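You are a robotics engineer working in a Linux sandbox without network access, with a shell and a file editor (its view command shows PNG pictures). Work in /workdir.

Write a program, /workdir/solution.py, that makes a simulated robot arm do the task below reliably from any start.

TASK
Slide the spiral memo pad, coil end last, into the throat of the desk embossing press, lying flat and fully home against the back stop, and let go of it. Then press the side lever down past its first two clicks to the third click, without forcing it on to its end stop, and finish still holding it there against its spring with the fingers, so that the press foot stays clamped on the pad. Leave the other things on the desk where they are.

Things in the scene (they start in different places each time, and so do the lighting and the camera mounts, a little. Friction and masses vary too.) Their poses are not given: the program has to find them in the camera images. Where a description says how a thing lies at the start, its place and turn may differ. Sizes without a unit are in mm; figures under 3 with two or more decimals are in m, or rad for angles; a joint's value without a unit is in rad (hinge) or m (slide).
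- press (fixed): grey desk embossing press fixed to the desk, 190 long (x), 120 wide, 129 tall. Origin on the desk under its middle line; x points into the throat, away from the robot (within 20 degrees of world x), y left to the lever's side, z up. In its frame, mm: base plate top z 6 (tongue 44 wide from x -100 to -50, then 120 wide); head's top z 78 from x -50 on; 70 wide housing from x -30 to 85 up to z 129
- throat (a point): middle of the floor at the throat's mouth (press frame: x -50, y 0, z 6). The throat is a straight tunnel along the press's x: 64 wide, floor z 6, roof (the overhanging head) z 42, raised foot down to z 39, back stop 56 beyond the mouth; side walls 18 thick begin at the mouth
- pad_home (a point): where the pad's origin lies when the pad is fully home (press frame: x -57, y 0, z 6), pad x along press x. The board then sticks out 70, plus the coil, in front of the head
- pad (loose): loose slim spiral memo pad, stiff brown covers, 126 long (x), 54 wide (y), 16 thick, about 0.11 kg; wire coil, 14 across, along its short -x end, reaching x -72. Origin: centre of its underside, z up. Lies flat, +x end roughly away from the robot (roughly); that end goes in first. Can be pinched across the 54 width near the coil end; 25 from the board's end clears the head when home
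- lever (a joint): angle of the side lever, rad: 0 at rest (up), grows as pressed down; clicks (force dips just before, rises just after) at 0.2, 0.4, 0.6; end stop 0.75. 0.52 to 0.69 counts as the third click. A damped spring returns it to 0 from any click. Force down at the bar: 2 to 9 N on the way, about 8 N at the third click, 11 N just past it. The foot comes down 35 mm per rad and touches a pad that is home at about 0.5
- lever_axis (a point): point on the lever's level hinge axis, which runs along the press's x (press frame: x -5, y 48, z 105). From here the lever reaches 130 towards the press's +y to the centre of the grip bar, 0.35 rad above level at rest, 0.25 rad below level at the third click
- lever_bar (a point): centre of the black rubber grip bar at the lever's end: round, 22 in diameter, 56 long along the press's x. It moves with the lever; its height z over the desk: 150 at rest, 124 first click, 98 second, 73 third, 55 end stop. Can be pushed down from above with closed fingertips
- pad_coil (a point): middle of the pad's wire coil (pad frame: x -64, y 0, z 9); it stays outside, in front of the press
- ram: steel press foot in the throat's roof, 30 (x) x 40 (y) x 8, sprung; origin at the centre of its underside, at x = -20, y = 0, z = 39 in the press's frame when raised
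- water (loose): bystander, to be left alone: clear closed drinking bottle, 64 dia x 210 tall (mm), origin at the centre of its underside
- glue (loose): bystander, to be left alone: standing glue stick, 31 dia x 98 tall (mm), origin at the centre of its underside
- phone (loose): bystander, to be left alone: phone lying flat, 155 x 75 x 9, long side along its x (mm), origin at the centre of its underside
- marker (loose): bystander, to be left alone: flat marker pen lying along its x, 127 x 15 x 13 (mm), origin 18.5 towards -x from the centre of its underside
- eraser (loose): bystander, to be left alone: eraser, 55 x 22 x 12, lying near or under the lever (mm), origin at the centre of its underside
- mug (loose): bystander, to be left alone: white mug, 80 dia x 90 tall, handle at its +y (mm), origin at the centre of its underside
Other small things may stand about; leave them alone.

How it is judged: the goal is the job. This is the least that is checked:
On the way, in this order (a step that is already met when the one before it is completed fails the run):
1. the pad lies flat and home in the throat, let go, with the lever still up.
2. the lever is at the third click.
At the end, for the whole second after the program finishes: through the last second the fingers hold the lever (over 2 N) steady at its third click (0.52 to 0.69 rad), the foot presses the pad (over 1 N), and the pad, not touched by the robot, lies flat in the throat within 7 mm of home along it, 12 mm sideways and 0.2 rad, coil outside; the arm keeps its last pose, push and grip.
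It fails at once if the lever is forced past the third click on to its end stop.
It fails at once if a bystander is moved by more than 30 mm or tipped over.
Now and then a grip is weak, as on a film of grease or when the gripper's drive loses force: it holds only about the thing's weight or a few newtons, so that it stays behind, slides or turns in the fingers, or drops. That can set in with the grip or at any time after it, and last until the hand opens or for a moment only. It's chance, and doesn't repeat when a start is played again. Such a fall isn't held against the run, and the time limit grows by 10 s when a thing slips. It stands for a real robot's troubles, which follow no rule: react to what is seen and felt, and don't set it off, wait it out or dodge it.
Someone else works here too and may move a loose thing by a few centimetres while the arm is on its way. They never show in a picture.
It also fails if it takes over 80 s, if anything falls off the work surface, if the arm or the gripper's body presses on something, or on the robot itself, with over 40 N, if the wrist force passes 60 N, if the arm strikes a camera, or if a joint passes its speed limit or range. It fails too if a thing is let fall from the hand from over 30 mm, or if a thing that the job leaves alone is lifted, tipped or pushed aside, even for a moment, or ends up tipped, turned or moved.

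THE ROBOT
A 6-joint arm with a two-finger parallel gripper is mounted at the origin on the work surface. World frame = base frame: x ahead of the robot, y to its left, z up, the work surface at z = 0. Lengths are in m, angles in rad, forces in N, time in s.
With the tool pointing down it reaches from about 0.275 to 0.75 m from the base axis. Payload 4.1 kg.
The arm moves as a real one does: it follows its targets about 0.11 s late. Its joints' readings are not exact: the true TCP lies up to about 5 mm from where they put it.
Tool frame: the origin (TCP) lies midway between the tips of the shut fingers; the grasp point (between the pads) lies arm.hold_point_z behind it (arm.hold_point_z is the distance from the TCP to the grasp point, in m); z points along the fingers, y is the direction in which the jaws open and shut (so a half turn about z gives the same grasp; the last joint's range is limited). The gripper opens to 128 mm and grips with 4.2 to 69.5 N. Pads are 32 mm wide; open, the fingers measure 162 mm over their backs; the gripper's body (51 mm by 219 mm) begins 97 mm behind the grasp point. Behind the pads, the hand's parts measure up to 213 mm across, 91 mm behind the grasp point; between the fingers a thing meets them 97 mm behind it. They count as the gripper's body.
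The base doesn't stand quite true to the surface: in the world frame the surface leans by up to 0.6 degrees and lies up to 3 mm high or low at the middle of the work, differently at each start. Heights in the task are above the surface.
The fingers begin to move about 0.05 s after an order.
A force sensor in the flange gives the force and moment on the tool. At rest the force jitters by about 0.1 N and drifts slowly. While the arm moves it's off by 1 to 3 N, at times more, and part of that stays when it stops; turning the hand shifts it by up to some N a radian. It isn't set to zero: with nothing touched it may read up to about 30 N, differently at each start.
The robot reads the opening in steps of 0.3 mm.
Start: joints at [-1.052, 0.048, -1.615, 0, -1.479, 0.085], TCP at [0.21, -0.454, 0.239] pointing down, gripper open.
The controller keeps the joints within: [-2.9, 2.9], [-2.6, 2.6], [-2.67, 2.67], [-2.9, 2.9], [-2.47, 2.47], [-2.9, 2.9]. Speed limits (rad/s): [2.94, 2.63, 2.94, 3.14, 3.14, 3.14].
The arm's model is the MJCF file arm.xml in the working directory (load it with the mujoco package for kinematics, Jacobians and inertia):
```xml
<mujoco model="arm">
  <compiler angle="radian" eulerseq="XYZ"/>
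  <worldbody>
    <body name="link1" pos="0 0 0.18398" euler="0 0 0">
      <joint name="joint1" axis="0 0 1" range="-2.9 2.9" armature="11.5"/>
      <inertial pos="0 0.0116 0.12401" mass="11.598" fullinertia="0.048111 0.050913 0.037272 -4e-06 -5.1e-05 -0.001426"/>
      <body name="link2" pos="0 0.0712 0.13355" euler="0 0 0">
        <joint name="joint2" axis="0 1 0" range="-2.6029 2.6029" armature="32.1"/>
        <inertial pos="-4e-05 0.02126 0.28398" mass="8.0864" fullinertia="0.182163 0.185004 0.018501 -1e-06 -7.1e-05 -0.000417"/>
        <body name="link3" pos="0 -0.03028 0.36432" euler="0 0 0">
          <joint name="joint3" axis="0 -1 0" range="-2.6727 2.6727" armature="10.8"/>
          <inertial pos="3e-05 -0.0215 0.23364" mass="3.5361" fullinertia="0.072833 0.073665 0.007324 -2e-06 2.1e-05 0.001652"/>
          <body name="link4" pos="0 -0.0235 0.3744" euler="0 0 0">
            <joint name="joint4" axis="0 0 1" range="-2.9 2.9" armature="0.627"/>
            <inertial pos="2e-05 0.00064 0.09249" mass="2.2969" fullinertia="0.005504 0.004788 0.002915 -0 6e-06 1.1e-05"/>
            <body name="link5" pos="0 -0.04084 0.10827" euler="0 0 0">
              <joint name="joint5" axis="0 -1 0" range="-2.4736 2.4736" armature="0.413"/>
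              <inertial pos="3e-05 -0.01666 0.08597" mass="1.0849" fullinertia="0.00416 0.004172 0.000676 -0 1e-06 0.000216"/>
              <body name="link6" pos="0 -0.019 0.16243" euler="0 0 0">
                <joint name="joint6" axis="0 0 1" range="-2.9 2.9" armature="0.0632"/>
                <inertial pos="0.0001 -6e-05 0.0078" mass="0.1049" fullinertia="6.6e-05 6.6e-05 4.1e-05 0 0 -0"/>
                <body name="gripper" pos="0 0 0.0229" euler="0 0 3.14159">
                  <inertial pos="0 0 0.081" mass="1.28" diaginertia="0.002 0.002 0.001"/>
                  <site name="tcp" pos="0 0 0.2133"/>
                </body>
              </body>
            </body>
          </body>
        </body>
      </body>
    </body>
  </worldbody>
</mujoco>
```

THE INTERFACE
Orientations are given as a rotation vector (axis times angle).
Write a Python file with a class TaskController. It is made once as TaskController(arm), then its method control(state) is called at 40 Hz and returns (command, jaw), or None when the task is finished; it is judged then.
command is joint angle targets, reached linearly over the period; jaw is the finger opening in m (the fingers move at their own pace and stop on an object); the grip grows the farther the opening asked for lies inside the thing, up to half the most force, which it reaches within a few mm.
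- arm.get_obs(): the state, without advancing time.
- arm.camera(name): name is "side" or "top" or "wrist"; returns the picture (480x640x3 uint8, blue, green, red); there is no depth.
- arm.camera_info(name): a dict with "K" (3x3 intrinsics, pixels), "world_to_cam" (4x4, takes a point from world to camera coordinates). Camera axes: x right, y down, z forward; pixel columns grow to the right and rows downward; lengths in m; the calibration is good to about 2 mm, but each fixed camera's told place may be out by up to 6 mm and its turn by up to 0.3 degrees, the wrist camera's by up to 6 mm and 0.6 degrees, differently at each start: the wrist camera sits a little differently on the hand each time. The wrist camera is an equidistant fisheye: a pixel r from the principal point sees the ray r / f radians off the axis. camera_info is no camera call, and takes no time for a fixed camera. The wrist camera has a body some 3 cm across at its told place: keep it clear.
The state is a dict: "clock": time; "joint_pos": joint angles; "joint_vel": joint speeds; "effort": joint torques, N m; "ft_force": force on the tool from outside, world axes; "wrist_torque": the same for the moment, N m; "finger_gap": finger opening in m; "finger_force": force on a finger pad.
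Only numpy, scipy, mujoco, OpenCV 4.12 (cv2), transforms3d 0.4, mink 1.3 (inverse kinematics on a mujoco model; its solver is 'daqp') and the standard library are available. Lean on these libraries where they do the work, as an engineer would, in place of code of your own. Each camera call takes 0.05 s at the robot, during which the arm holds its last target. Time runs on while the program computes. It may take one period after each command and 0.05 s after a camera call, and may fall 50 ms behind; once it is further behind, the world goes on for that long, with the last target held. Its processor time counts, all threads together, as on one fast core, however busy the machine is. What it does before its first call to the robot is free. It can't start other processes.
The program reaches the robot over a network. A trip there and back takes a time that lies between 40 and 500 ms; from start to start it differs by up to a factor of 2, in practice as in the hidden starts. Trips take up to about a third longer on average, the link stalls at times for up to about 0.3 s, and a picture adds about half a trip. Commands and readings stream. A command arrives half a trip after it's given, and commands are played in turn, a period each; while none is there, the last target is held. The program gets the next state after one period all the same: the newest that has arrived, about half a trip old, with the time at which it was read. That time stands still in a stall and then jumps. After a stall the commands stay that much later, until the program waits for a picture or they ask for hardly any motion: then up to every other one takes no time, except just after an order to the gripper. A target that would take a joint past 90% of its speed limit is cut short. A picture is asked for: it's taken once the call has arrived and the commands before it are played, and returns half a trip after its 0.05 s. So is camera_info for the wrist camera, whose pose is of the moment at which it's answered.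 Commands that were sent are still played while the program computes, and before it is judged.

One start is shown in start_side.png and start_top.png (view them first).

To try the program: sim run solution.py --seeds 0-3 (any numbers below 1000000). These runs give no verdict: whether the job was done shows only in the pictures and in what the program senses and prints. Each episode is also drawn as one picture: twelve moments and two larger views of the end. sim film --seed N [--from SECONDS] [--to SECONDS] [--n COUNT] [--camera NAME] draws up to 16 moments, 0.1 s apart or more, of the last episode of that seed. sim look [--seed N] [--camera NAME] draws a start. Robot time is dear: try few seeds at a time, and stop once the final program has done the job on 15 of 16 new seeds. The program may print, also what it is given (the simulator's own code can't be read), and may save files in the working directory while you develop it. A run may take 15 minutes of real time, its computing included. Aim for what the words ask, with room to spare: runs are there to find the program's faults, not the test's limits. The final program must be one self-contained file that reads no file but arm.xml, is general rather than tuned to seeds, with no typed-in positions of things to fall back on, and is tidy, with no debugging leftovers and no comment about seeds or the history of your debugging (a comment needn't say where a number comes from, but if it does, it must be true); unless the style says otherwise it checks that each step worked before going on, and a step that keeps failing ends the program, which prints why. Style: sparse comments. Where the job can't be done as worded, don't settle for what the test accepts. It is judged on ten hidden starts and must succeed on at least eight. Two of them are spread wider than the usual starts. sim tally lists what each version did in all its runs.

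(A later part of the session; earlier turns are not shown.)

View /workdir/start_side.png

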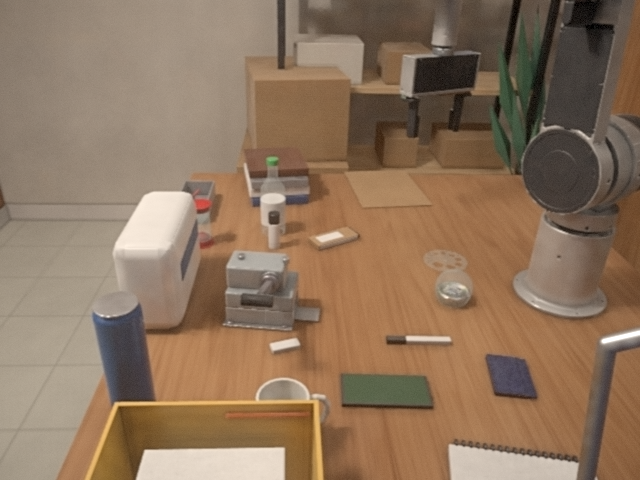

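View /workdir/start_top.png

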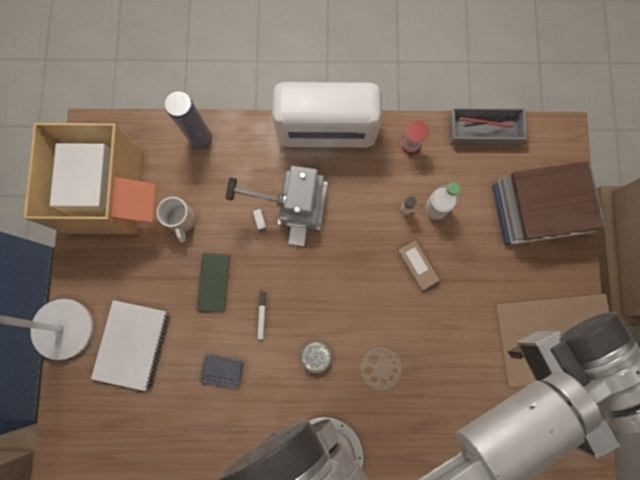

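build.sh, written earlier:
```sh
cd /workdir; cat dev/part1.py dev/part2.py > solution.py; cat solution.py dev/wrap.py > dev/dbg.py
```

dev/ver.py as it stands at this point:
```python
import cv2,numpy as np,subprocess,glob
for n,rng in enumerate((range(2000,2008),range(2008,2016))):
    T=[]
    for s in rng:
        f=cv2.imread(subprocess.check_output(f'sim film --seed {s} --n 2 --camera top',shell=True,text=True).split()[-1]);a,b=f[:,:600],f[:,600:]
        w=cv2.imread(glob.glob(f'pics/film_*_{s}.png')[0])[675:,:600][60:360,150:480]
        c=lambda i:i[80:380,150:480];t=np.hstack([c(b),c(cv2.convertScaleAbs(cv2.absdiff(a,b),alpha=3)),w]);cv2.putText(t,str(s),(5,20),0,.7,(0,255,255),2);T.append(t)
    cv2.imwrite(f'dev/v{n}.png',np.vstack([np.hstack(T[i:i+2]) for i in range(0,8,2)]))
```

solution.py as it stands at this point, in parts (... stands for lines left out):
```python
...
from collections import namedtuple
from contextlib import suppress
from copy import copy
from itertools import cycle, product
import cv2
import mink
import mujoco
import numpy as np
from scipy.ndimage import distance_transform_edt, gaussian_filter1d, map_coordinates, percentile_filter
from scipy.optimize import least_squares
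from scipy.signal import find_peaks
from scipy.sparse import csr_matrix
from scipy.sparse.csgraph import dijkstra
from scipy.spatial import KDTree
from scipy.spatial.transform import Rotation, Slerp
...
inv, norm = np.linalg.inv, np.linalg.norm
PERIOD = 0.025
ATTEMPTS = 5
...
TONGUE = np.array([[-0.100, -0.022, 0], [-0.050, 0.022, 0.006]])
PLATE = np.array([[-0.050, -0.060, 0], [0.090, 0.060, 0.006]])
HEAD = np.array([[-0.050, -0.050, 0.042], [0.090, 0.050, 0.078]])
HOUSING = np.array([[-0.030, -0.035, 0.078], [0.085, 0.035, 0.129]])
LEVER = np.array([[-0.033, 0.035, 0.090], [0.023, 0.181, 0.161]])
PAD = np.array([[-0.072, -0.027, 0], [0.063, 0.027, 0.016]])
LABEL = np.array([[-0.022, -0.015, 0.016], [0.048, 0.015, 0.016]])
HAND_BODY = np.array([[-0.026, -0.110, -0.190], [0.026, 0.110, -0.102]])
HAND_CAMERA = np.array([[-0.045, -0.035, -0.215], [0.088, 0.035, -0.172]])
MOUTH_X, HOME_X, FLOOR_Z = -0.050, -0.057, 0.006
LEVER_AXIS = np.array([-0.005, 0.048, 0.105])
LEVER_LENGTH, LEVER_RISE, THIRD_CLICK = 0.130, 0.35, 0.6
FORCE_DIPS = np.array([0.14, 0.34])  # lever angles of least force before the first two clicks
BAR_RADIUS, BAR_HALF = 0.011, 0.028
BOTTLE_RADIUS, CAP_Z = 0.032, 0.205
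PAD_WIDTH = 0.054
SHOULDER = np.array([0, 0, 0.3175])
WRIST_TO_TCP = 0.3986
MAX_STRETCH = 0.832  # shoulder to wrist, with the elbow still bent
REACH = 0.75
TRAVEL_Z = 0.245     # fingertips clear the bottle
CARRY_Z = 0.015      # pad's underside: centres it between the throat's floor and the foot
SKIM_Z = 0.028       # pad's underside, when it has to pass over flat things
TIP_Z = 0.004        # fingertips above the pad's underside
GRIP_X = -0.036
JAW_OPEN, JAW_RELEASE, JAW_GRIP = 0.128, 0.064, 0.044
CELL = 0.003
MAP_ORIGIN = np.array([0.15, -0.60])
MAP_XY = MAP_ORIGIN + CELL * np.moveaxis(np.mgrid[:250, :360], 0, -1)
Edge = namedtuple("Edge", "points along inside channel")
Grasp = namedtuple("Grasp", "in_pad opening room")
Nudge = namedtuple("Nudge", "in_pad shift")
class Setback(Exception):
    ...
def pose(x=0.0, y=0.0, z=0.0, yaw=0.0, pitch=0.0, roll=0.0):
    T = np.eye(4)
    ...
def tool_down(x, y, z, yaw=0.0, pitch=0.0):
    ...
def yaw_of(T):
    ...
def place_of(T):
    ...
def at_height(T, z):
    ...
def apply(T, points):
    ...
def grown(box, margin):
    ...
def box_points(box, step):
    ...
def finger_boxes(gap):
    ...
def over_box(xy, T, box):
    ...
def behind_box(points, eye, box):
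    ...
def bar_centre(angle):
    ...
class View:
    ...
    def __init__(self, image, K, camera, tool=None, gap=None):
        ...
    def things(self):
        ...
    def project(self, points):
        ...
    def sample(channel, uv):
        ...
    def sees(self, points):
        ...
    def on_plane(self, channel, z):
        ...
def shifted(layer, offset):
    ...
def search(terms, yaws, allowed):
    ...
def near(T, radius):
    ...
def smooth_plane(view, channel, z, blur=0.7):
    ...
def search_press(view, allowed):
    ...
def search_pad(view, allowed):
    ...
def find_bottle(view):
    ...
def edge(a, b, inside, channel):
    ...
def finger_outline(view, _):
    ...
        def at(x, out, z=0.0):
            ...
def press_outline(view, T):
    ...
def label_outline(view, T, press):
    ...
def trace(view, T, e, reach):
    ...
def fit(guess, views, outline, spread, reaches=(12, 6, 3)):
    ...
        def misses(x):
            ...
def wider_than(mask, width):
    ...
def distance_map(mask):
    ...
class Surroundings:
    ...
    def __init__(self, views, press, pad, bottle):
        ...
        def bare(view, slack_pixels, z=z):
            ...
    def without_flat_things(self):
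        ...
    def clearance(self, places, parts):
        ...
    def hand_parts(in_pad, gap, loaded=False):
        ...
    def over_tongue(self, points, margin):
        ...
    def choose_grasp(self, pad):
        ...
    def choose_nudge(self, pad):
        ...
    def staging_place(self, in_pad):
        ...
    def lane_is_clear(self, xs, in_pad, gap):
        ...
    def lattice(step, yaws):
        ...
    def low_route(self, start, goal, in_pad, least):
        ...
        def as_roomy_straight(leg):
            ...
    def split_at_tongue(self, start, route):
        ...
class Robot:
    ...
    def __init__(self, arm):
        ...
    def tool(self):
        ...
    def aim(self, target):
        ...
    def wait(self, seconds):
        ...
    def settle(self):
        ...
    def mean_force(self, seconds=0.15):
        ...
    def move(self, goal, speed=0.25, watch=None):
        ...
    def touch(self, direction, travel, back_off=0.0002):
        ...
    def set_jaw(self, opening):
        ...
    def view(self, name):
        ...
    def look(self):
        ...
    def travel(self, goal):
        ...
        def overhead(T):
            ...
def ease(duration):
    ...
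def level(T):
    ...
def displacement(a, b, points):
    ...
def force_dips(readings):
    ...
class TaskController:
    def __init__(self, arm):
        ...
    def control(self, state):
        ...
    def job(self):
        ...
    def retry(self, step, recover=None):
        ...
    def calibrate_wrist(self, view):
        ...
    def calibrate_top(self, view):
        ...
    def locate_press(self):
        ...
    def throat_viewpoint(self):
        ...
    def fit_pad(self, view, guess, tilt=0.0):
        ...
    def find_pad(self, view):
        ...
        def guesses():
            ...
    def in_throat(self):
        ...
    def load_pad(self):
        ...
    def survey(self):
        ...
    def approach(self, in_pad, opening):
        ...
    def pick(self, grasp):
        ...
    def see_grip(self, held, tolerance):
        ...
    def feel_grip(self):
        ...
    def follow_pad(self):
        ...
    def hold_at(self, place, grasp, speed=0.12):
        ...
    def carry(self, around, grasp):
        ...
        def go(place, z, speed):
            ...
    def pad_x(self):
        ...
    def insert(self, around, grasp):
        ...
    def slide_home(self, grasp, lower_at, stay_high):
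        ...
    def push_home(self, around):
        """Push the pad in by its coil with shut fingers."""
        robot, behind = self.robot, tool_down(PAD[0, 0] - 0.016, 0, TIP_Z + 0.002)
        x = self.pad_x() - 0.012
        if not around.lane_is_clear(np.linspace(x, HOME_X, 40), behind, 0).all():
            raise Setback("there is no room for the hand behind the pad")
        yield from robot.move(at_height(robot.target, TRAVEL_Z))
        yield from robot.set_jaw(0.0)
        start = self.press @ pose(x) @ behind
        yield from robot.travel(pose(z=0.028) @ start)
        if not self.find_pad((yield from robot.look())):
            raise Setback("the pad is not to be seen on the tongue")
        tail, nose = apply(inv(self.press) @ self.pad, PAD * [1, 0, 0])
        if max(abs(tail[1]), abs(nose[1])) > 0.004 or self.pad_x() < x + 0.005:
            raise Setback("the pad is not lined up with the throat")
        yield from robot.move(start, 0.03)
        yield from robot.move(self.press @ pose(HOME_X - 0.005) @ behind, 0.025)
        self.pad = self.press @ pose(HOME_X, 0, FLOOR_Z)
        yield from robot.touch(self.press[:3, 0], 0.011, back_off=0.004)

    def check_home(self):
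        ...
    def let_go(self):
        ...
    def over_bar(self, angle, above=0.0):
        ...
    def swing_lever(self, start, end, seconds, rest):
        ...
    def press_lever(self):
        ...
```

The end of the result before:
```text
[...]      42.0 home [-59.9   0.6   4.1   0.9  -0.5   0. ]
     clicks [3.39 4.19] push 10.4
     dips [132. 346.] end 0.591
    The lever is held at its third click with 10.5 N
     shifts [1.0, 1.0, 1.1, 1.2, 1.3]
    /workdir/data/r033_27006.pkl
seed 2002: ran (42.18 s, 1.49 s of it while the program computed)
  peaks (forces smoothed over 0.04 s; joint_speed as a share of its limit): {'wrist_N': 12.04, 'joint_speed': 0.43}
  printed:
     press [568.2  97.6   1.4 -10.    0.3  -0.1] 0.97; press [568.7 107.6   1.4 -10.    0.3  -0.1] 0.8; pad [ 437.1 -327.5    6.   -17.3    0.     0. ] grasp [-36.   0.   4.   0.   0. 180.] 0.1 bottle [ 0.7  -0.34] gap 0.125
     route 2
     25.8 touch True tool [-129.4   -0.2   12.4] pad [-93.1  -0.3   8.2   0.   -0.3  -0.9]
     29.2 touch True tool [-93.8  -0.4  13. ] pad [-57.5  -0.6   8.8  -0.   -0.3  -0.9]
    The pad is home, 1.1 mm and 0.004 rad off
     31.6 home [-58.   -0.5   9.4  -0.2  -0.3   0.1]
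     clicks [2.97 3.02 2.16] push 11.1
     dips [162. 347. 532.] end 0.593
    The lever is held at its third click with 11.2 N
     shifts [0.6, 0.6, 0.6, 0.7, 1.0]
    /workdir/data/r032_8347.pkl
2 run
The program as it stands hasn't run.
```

```bash
cd /workdir; sim tally | tail -3; python - <<'E'
import sys,pickle,glob;sys.path.insert(0,'.')
from solution import *
np.set_printoptions(precision=1,suppress=True)
L=pickle.load(open(glob.glob('data/r033*')[0],'rb'));P=L['press']
D=[s for s in L['st'] if 34<s[0]['clock']<40];f0=D[0][0]['ft_force']
for st,T,n in D[::5]:print(round(st['clock'],2),(inv(P)@T)[:3,3]*1000,st['ft_force']-f0,n[-1])
E
f=$(sim film --seed 6 --from 33 --to 41 --n 12 --camera wrist | awk '{print $2}'); cp $f dev/m.png
```

View /workdir/dev/m.png

```text
version 11, solution.py: 16 runs, on seeds 2000-2015; peak wrist force 14 N, highest fall 1 mm, largest shift of a thing to be left alone 1 mm
version 12, dev/dbg.py: 2 runs, on seeds 6,2002; peak wrist force 12 N, highest fall 2 mm, largest shift of a thing to be left alone 0 mm
The program as it stands hasn't run.
34.02 [-250.8    0.     6. ] [0. 0. 0.] move
34.14 [-249.2    0.     6. ] [ 0.7  0.3 -0.5] move
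34.27 [-247.1   -0.     6. ] [ 1.1 -0.1 -1.2] move
34.39 [-244.4   -0.     6. ] [ 0.9  0.9 -0.7] move
34.52 [-241.2    0.     6. ] [ 0.1 -0.1 -1.1] move
34.64 [-237.5    0.     6. ] [ 0.3  0.4 -0.9] move
34.77 [-233.3    0.     6. ] [-0.9 -0.3 -1.5] move
34.89 [-228.6    0.     6. ] [-0.4  0.5 -1.2] move
35.02 [-223.5    0.     6. ] [-0.3  0.  -0. ] move
35.14 [-218.2    0.     6. ] [-0.2  0.9 -1.2] move
35.27 [-212.6    0.     6. ] [-0.7 -0.1 -1.4] move
35.39 [-206.8    0.     6. ] [ 0.3  0.4 -1.4] move
35.52 [-201.    0.    6.] [-0.3  0.3 -2.1] move
35.63 [-195.1    0.     6. ] [-0.6 -0.6 -0.5] move
35.77 [-189.4    0.     6. ] [-0.1  0.4 -1.4] move
35.89 [-183.8    0.     6. ] [-0.3  0.6 -1.6] move
36.02 [-178.5   -0.     6. ] [-0.1  0.6 -0.7] move
36.14 [-173.5    0.     6. ] [-0.8  0.6 -0.8] move
36.27 [-168.9    0.     6. ] [-0.2 -0.4 -1.1] move
36.39 [-164.8    0.     6. ] [-0.3 -0.2 -1.4] move
36.52 [-161.2    0.     6. ] [-0.1  0.3 -0.5] move
36.64 [-158.1    0.     6. ] [ 0.2 -0.   0.1] move
36.77 [-155.5   -0.     6. ] [-0.3  0.4 -0.2] move
36.89 [-153.5    0.     6. ] [-1.   0.5 -0.8] move
37.02 [-152.    0.    6.] [-0.4 -0.2  0.3] move
37.14 [-151.    0.    6.] [-1.5 -0.3  0.5] move
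37.27 [-150.4    0.     6. ] [-1.3 -0.1 -0.4] move
37.39 [-150.1    0.     6. ] [-0.9 -0.1 -0.5] move
37.52 [-150.    0.    6.] [-1.5 -0.2  0.2] move
37.64 [-150.    0.    6.] [-1.6  0.1  0.1] wait
37.77 [-150.    0.    6.] [-1.6 -0.2  0.1] mean_force
37.89 [-149.9    0.     6. ] [-1.4  0.   0.2] touch
38.02 [-149.5    0.     6. ] [-1.7  0.   0.2] touch
38.14 [-149.    0.    6.] [-1.8 -0.1  0.1] touch
38.27 [-148.6    0.     6. ] [-1.8 -0.3 -0.1] touch
38.38 [-148.2    0.     6. ] [-2.2 -0.4  1.4] touch
38.52 [-147.7    0.     6. ] [-3.3  0.1  2.4] touch
38.64 [-147.3    0.     6. ] [-3.5  0.1  2.8] touch
38.77 [-146.9    0.     6. ] [-3.2 -0.   3.2] touch
38.89 [-146.4    0.     6. ] [-4.  -0.   3.5] touch
39.02 [-146.    0.    6.] [-4.9  0.3  4.5] touch
39.14 [-151.1    0.     6. ] [-5.5  0.5  5.2] wait
39.26 [-151.1    0.     6. ] [-4.2  0.2  4.9] wait
39.39 [-151.1    0.     6. ] [-0.6  0.8 -1.2] wait
39.52 [-151.1   -0.     6.4] [-0.   0.  -0.3] move
39.63 [-151.2   -0.    18.3] [-0.6 -0.3 -0.8] move
39.77 [-151.4   -0.    49.7] [-0.2 -0.3 -1.2] move
39.89 [-151.8   -0.    88.5] [ 0.4  2.1 -3.4] move
```

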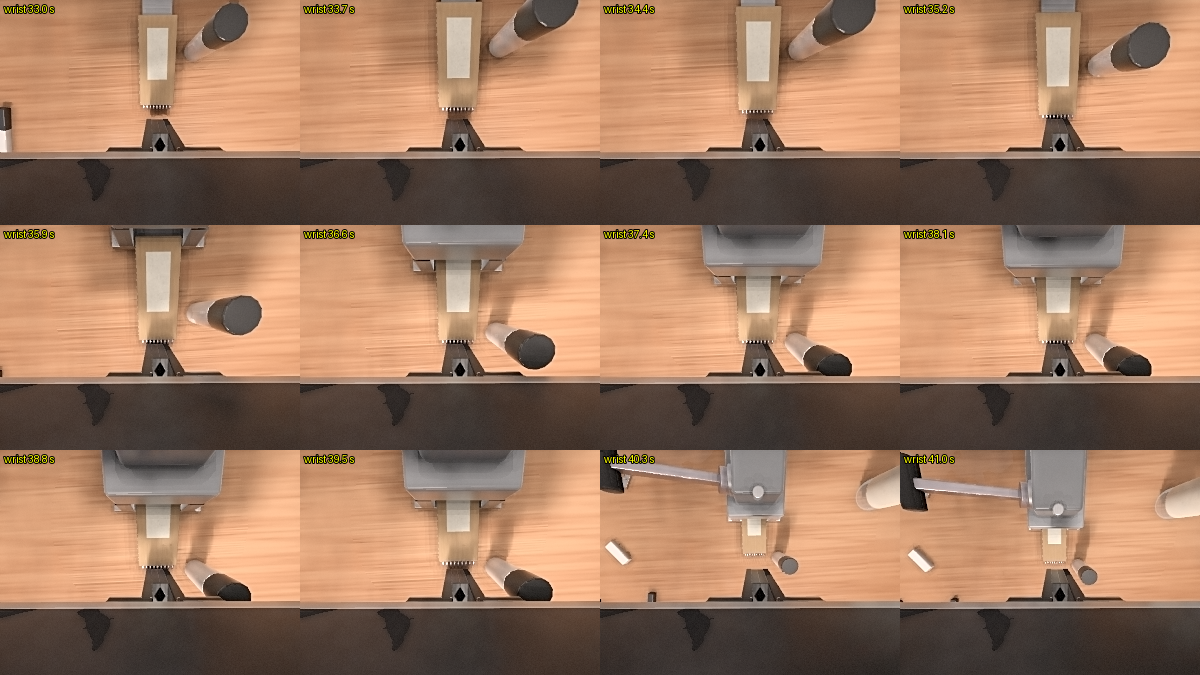

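```bash
cd /workdir; python - <<'E'
s=open('dev/part2.py').read()
a="        yield from robot.move(self.press @ pose(HOME_X - 0.005) @ behind, 0.025)\n"
assert s.count(a)==1
s=s.replace(a,'''        for short in (0.012, 0.019, 0.005):  # easing off on the way lets the pad tip flat on to the floor
            yield from robot.move(self.press @ pose(HOME_X - short) @ behind, 0.025)
            yield from robot.settle()
''')
open('dev/part2.py','w').write(s)
E
sh dev/build.sh; sim run solution.py --seeds 6,3000-3006 | grep -v drawn; sim tally | tail -1
```

```text
seed 6: ran (55.26 s, 1.35 s of it while the program computed)
  peaks (forces smoothed over 0.04 s; joint_speed as a share of its limit): {'wrist_N': 11.45, 'joint_speed': 0.36}
  printed:
    The pad is home, 0.8 mm and 0.002 rad off
    The lever is held at its third click with 10.8 N
seed 3000: ran (41.19 s, 1.43 s of it while the program computed)
  peaks (forces smoothed over 0.04 s; joint_speed as a share of its limit): {'wrist_N': 10.17, 'joint_speed': 0.45}; upsets: ['pad was moved 17 mm at 8.7 s']
  printed:
    The pad is home, 1.4 mm and 0.005 rad off
    The lever is held at its third click with 9.7 N
seed 3001: ran (67.1 s, 1.57 s of it while the program computed)
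  peaks (forces smoothed over 0.04 s; joint_speed as a share of its limit): {'wrist_N': 11.79, 'joint_speed': 0.43}
  printed:
    23.1 s, load_pad, try 1: there is no room for the hand in front of the throat
    The pad is home, 0.9 mm and 0.004 rad off
    The lever is held at its third click with 11.7 N
seed 3002: ran (51.68 s, 1.56 s of it while the program computed)
  peaks (forces smoothed over 0.04 s; joint_speed as a share of its limit): {'wrist_N': 11.8, 'joint_speed': 0.47}
  printed:
    15.2 s, load_pad, try 1: the pad has slipped in the fingers
    The pad is home, 1.4 mm and 0.001 rad off
    The lever is held at its third click with 10.7 N
seed 3003: ran (40.54 s, 1.29 s of it while the program computed)
  peaks (forces smoothed over 0.04 s; joint_speed as a share of its limit): {'wrist_N': 12.3, 'joint_speed': 0.35}
  printed:
    The pad is home, 0.9 mm and 0.004 rad off
    The lever is held at its third click with 12.1 N
seed 3004: ran (41.12 s, 1.45 s of it while the program computed)
  peaks (forces smoothed over 0.04 s; joint_speed as a share of its limit): {'wrist_N': 11.79, 'joint_speed': 0.36}
  printed:
    The pad is home, 1.9 mm and 0.003 rad off
    The lever is held at its third click with 12.7 N
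seed 3005: ran (49.04 s, 2.07 s of it while the program computed)
  peaks (forces smoothed over 0.04 s; joint_speed as a share of its limit): {'wrist_N': 11.09, 'joint_speed': 0.47}; upsets: ['pad was moved 35 mm at 11.0 s']
  printed:
    12.3 s, load_pad, try 1: the pad has been moved
    The pad is home, 1.6 mm and 0.001 rad off
    The lever is held at its third click with 11.1 N
seed 3006: ran (46.08 s, 2.08 s of it while the program computed)
  peaks (forces smoothed over 0.04 s; joint_speed as a share of its limit): {'wrist_N': 12.86, 'joint_speed': 0.41}; upsets: ['pad was moved 27 mm at 10.8 s']
  printed:
    12.3 s, load_pad, try 1: the pad has been moved
    The pad is home, 1.6 mm and 0.001 rad off
    The lever is held at its third click with 12.1 N
8 run
version 13, solution.py as it stands: 8 runs, on seeds 6,3000-3006; peak wrist force 13 N, highest fall 1 mm, largest shift of a thing to be left alone 0 mm
```

```bash
cd /workdir; a=$(sim film --seed 3001 --from 16 --to 56 --n 16 --camera wrist | awk '{print $2}'); b=$(sim look --seed 3001 --camera top| awk '{print $2}'); c=$(sim look --seed 3001 --camera side| awk '{print $2}'); python -c "
import cv2,numpy as np
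r=cv2.imread;cv2.imwrite('dev/m.png',np.vstack([r('$a'),cv2.resize(np.hstack([r('$b'),r('$c')]),(1200,450))]))"
```

View /workdir/dev/m.png

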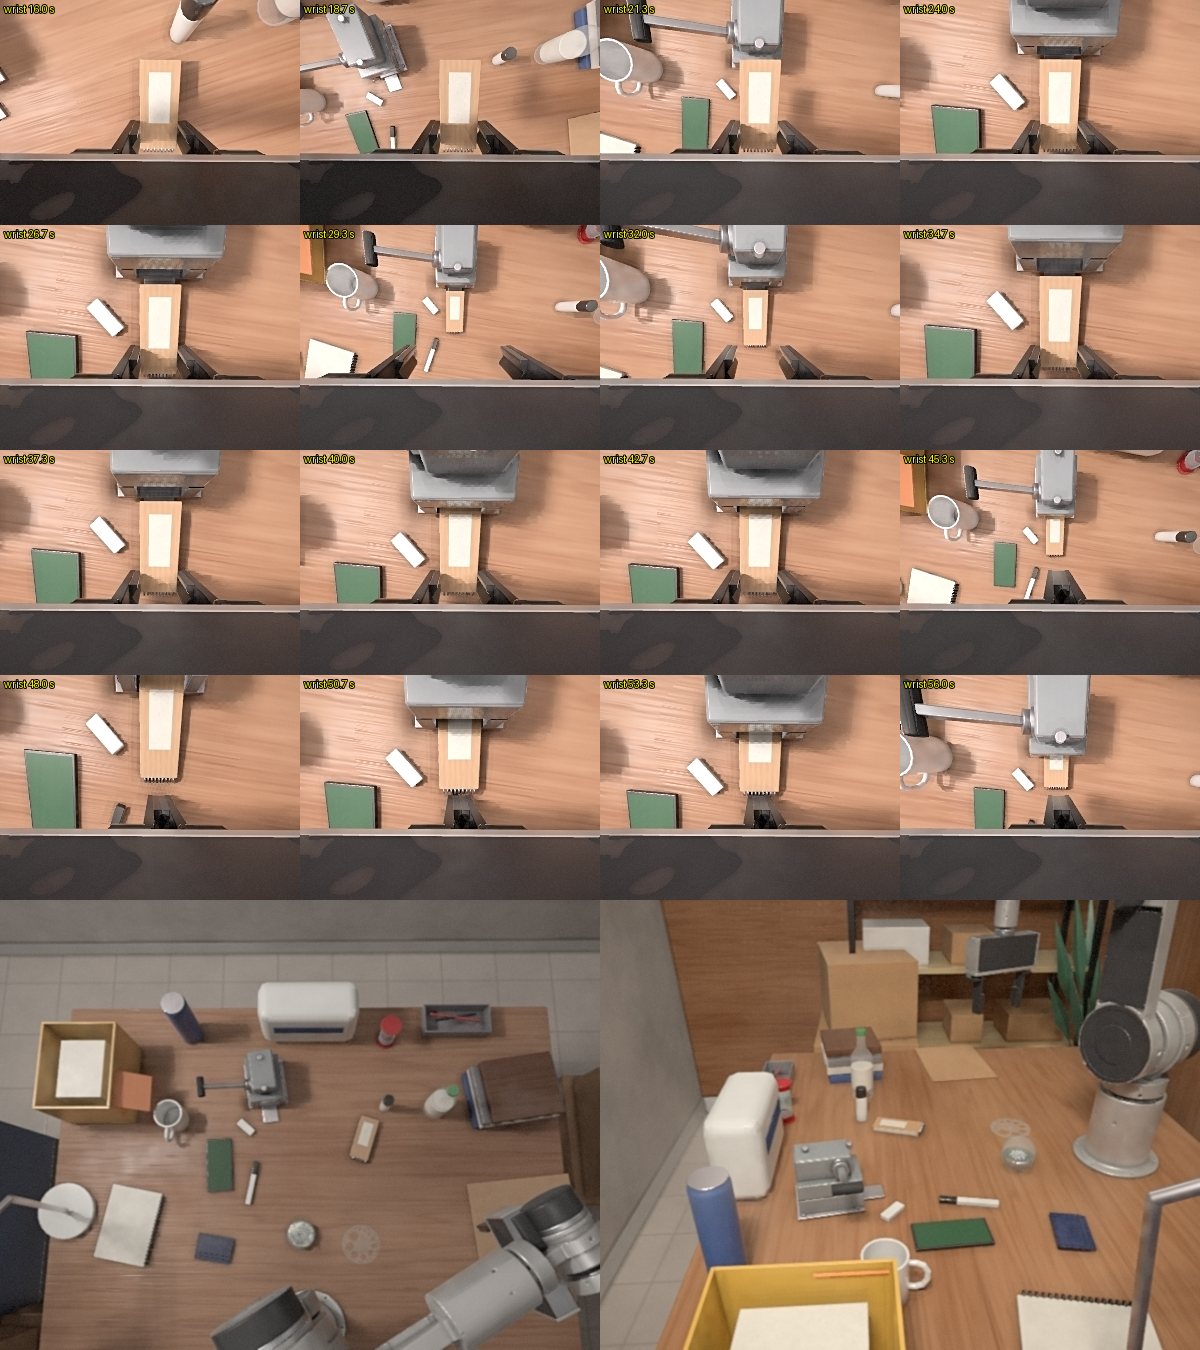

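```bash
cd /workdir; sim run solution.py --seeds 3007-3015 | grep -v drawn; sim tally | tail -1; sed -i 's/range(2000,2008),range(2008,2016)/range(3000,3008),range(3008,3016)/' dev/ver.py; python dev/ver.py; grep -n -i "seed\|pickle\|debug" solution.py
```

View /workdir/dev/v0.png

View /workdir/dev/v1.png

```text
seed 3007: ran (48.4 s, 2.1 s of it while the program computed)
  peaks (forces smoothed over 0.04 s; joint_speed as a share of its limit): {'wrist_N': 11.58, 'joint_speed': 0.33}; upsets: ['pad was moved 22 mm at 11.5 s']
  printed:
    12.9 s, load_pad, try 1: the pad has been moved
    The pad is home, 1.9 mm and 0.000 rad off
    The lever is held at its third click with 10.5 N
seed 3008: ran (49.55 s, 1.95 s of it while the program computed)
  peaks (forces smoothed over 0.04 s; joint_speed as a share of its limit): {'wrist_N': 13.27, 'joint_speed': 0.38}; upsets: ['pad was moved 26 mm at 11.1 s']
  printed:
    12.6 s, load_pad, try 1: the pad has been moved
    The pad is home, 2.2 mm and 0.001 rad off
    The lever is held at its third click with 13.3 N
seed 3009: ran (40.81 s, 1.93 s of it while the program computed)
  peaks (forces smoothed over 0.04 s; joint_speed as a share of its limit): {'wrist_N': 12.68, 'joint_speed': 0.42}; upsets: ['pad was moved 21 mm at 8.2 s']
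  printed:
    The pad is home, 1.8 mm and 0.001 rad off
    The lever is held at its third click with 11.1 N
seed 3010: ran (41.98 s, 1.9 s of it while the program computed)
  peaks (forces smoothed over 0.04 s; joint_speed as a share of its limit): {'wrist_N': 11.41, 'joint_speed': 0.59}; upsets: ['pad was moved 18 mm at 8.1 s']
  printed:
    The pad is home, 1.2 mm and 0.001 rad off
    The lever is held at its third click with 10.9 N
seed 3011: ran (43.57 s, 1.93 s of it while the program computed)
  peaks (forces smoothed over 0.04 s; joint_speed as a share of its limit): {'wrist_N': 11.98, 'joint_speed': 0.41}; upsets: ['pad was moved 27 mm at 8.9 s']
  printed:
    The pad is home, 1.9 mm and 0.005 rad off
    The lever is held at its third click with 9.9 N
seed 3012: ran (39.18 s, 1.43 s of it while the program computed)
  peaks (forces smoothed over 0.04 s; joint_speed as a share of its limit): {'wrist_N': 11.01, 'joint_speed': 0.36}
  printed:
    The pad is home, 1.2 mm and 0.004 rad off
    The lever is held at its third click with 10.3 N
seed 3013: ran (43.2 s, 1.35 s of it while the program computed)
  peaks (forces smoothed over 0.04 s; joint_speed as a share of its limit): {'wrist_N': 11.72, 'joint_speed': 0.45}
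  printed:
    The pad is home, 1.7 mm and 0.001 rad off
    The lever is held at its third click with 10.8 N
seed 3014: ran (39.64 s, 1.78 s of it while the program computed)
  peaks (forces smoothed over 0.04 s; joint_speed as a share of its limit): {'wrist_N': 11.16, 'joint_speed': 0.37}; upsets: ['pad was moved 22 mm at 2.3 s']
  printed:
    The pad is home, 1.7 mm and 0.000 rad off
    The lever is held at its third click with 11.4 N
seed 3015: ran (82.84 s, 2.34 s of it while the program computed)
  peaks (forces smoothed over 0.04 s; joint_speed as a share of its limit): {'wrist_N': 11.94, 'joint_speed': 0.58}; upsets: ['pad was moved 17 mm at 2.7 s']
  printed:
    22.9 s, load_pad, try 1: there is no room for the hand in front of the throat
    37.6 s, load_pad, try 2: the grip has gone weak
    47.9 s, load_pad, try 3: the grip has gone weak
    The pad is home, 1.1 mm and 0.001 rad off
    The lever is held at its third click with 11.7 N
9 run
version 13, solution.py as it stands: 17 runs, on seeds 6,3000-3015; peak wrist force 13 N, highest fall 1 mm, largest shift of a thing to be left alone 0 mm
```

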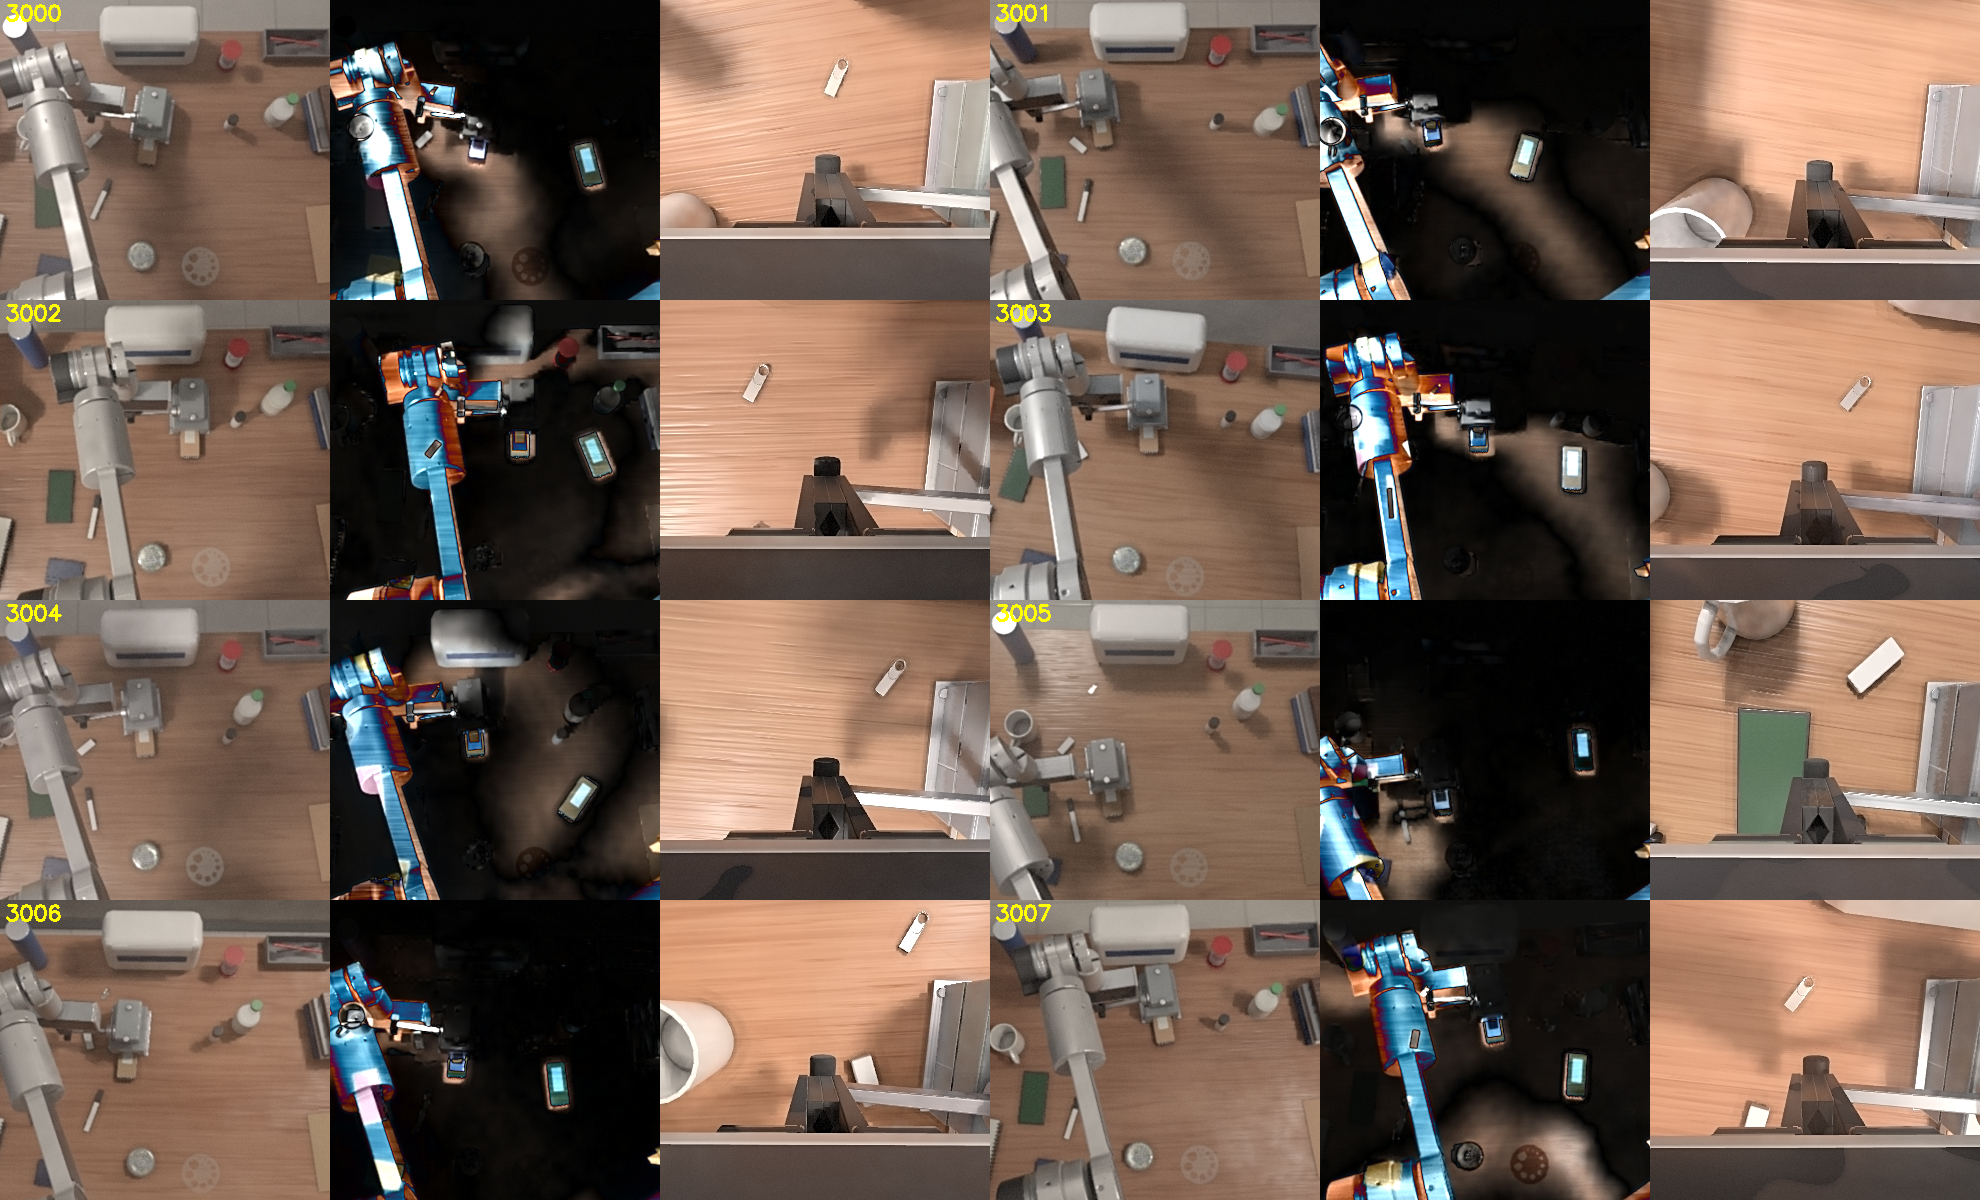

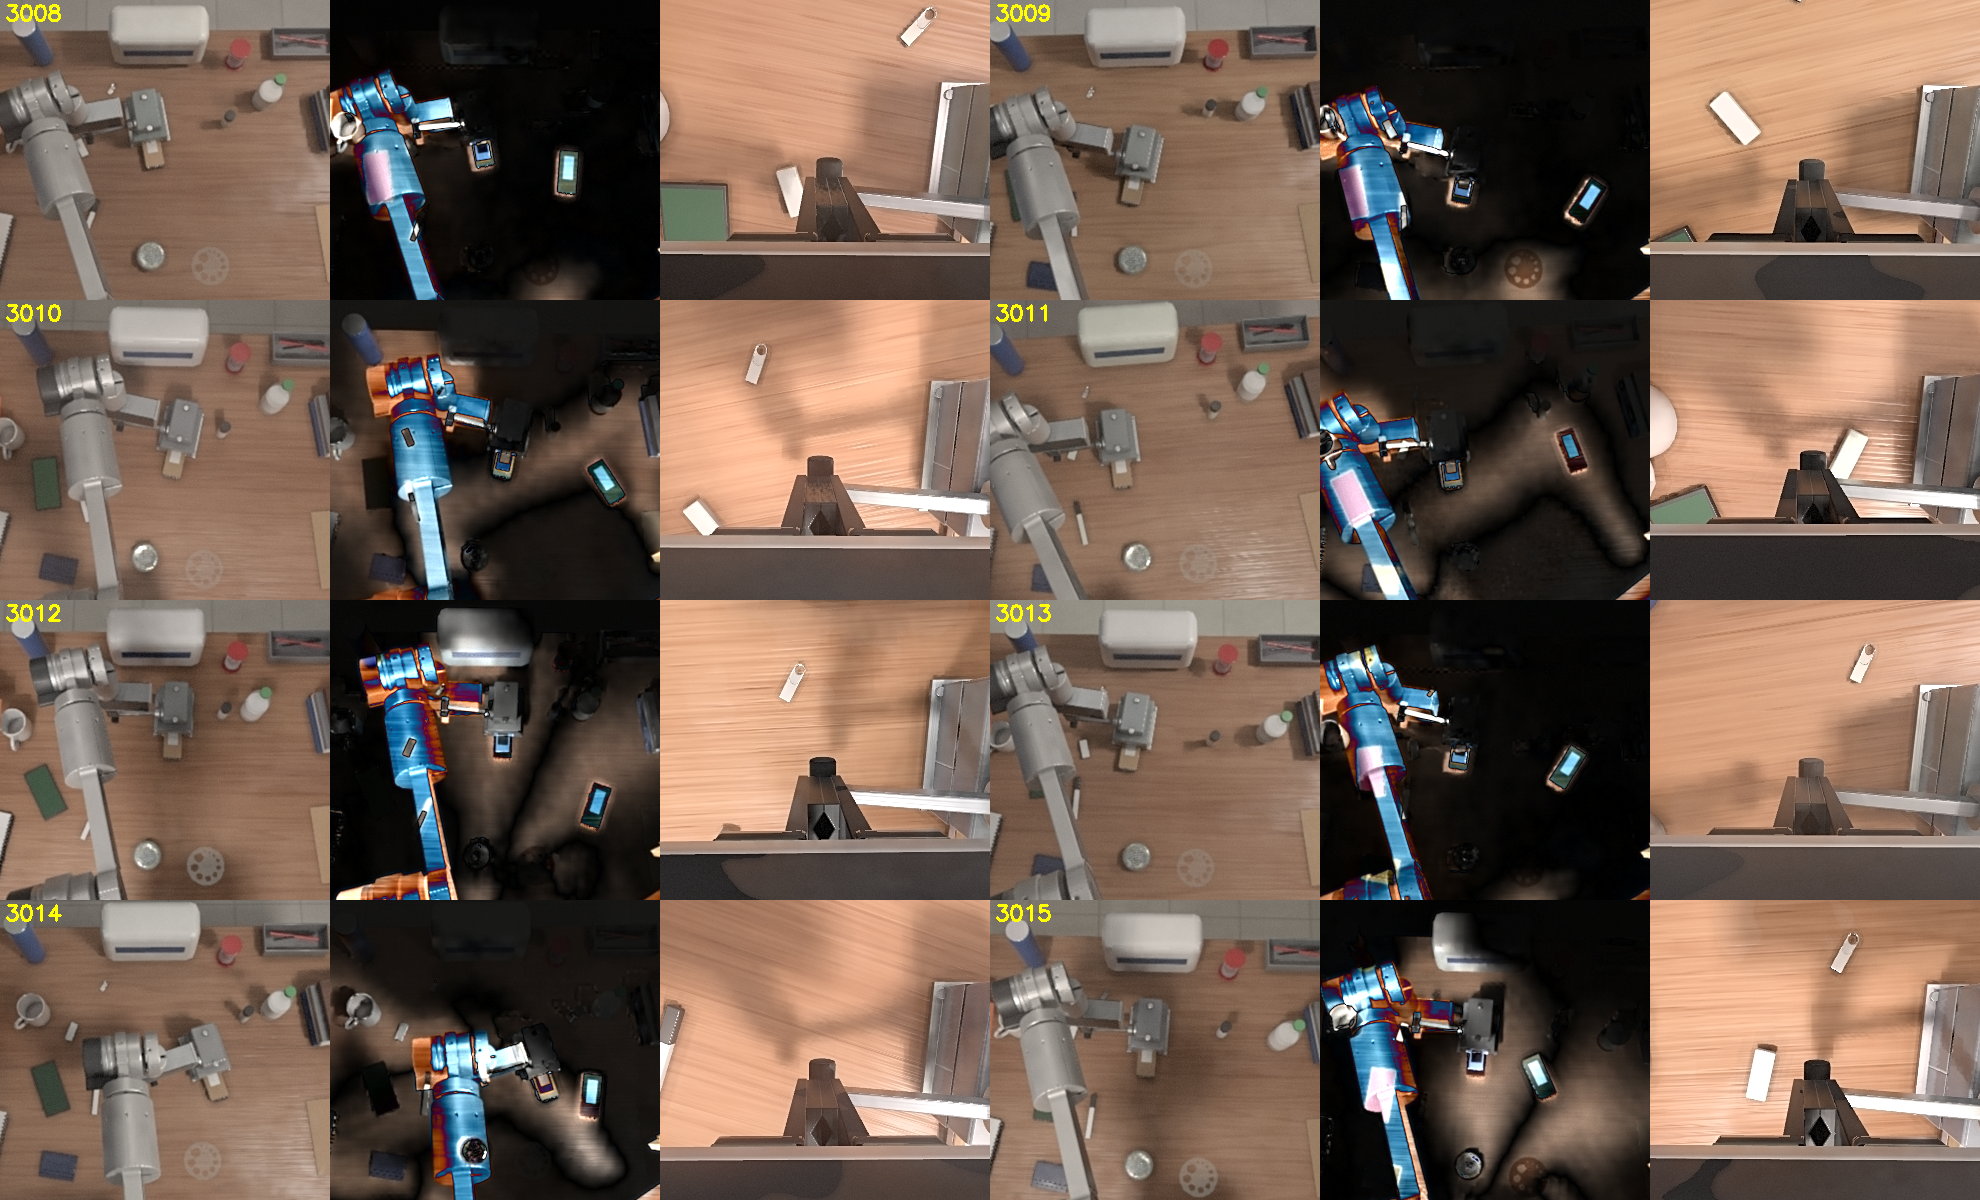

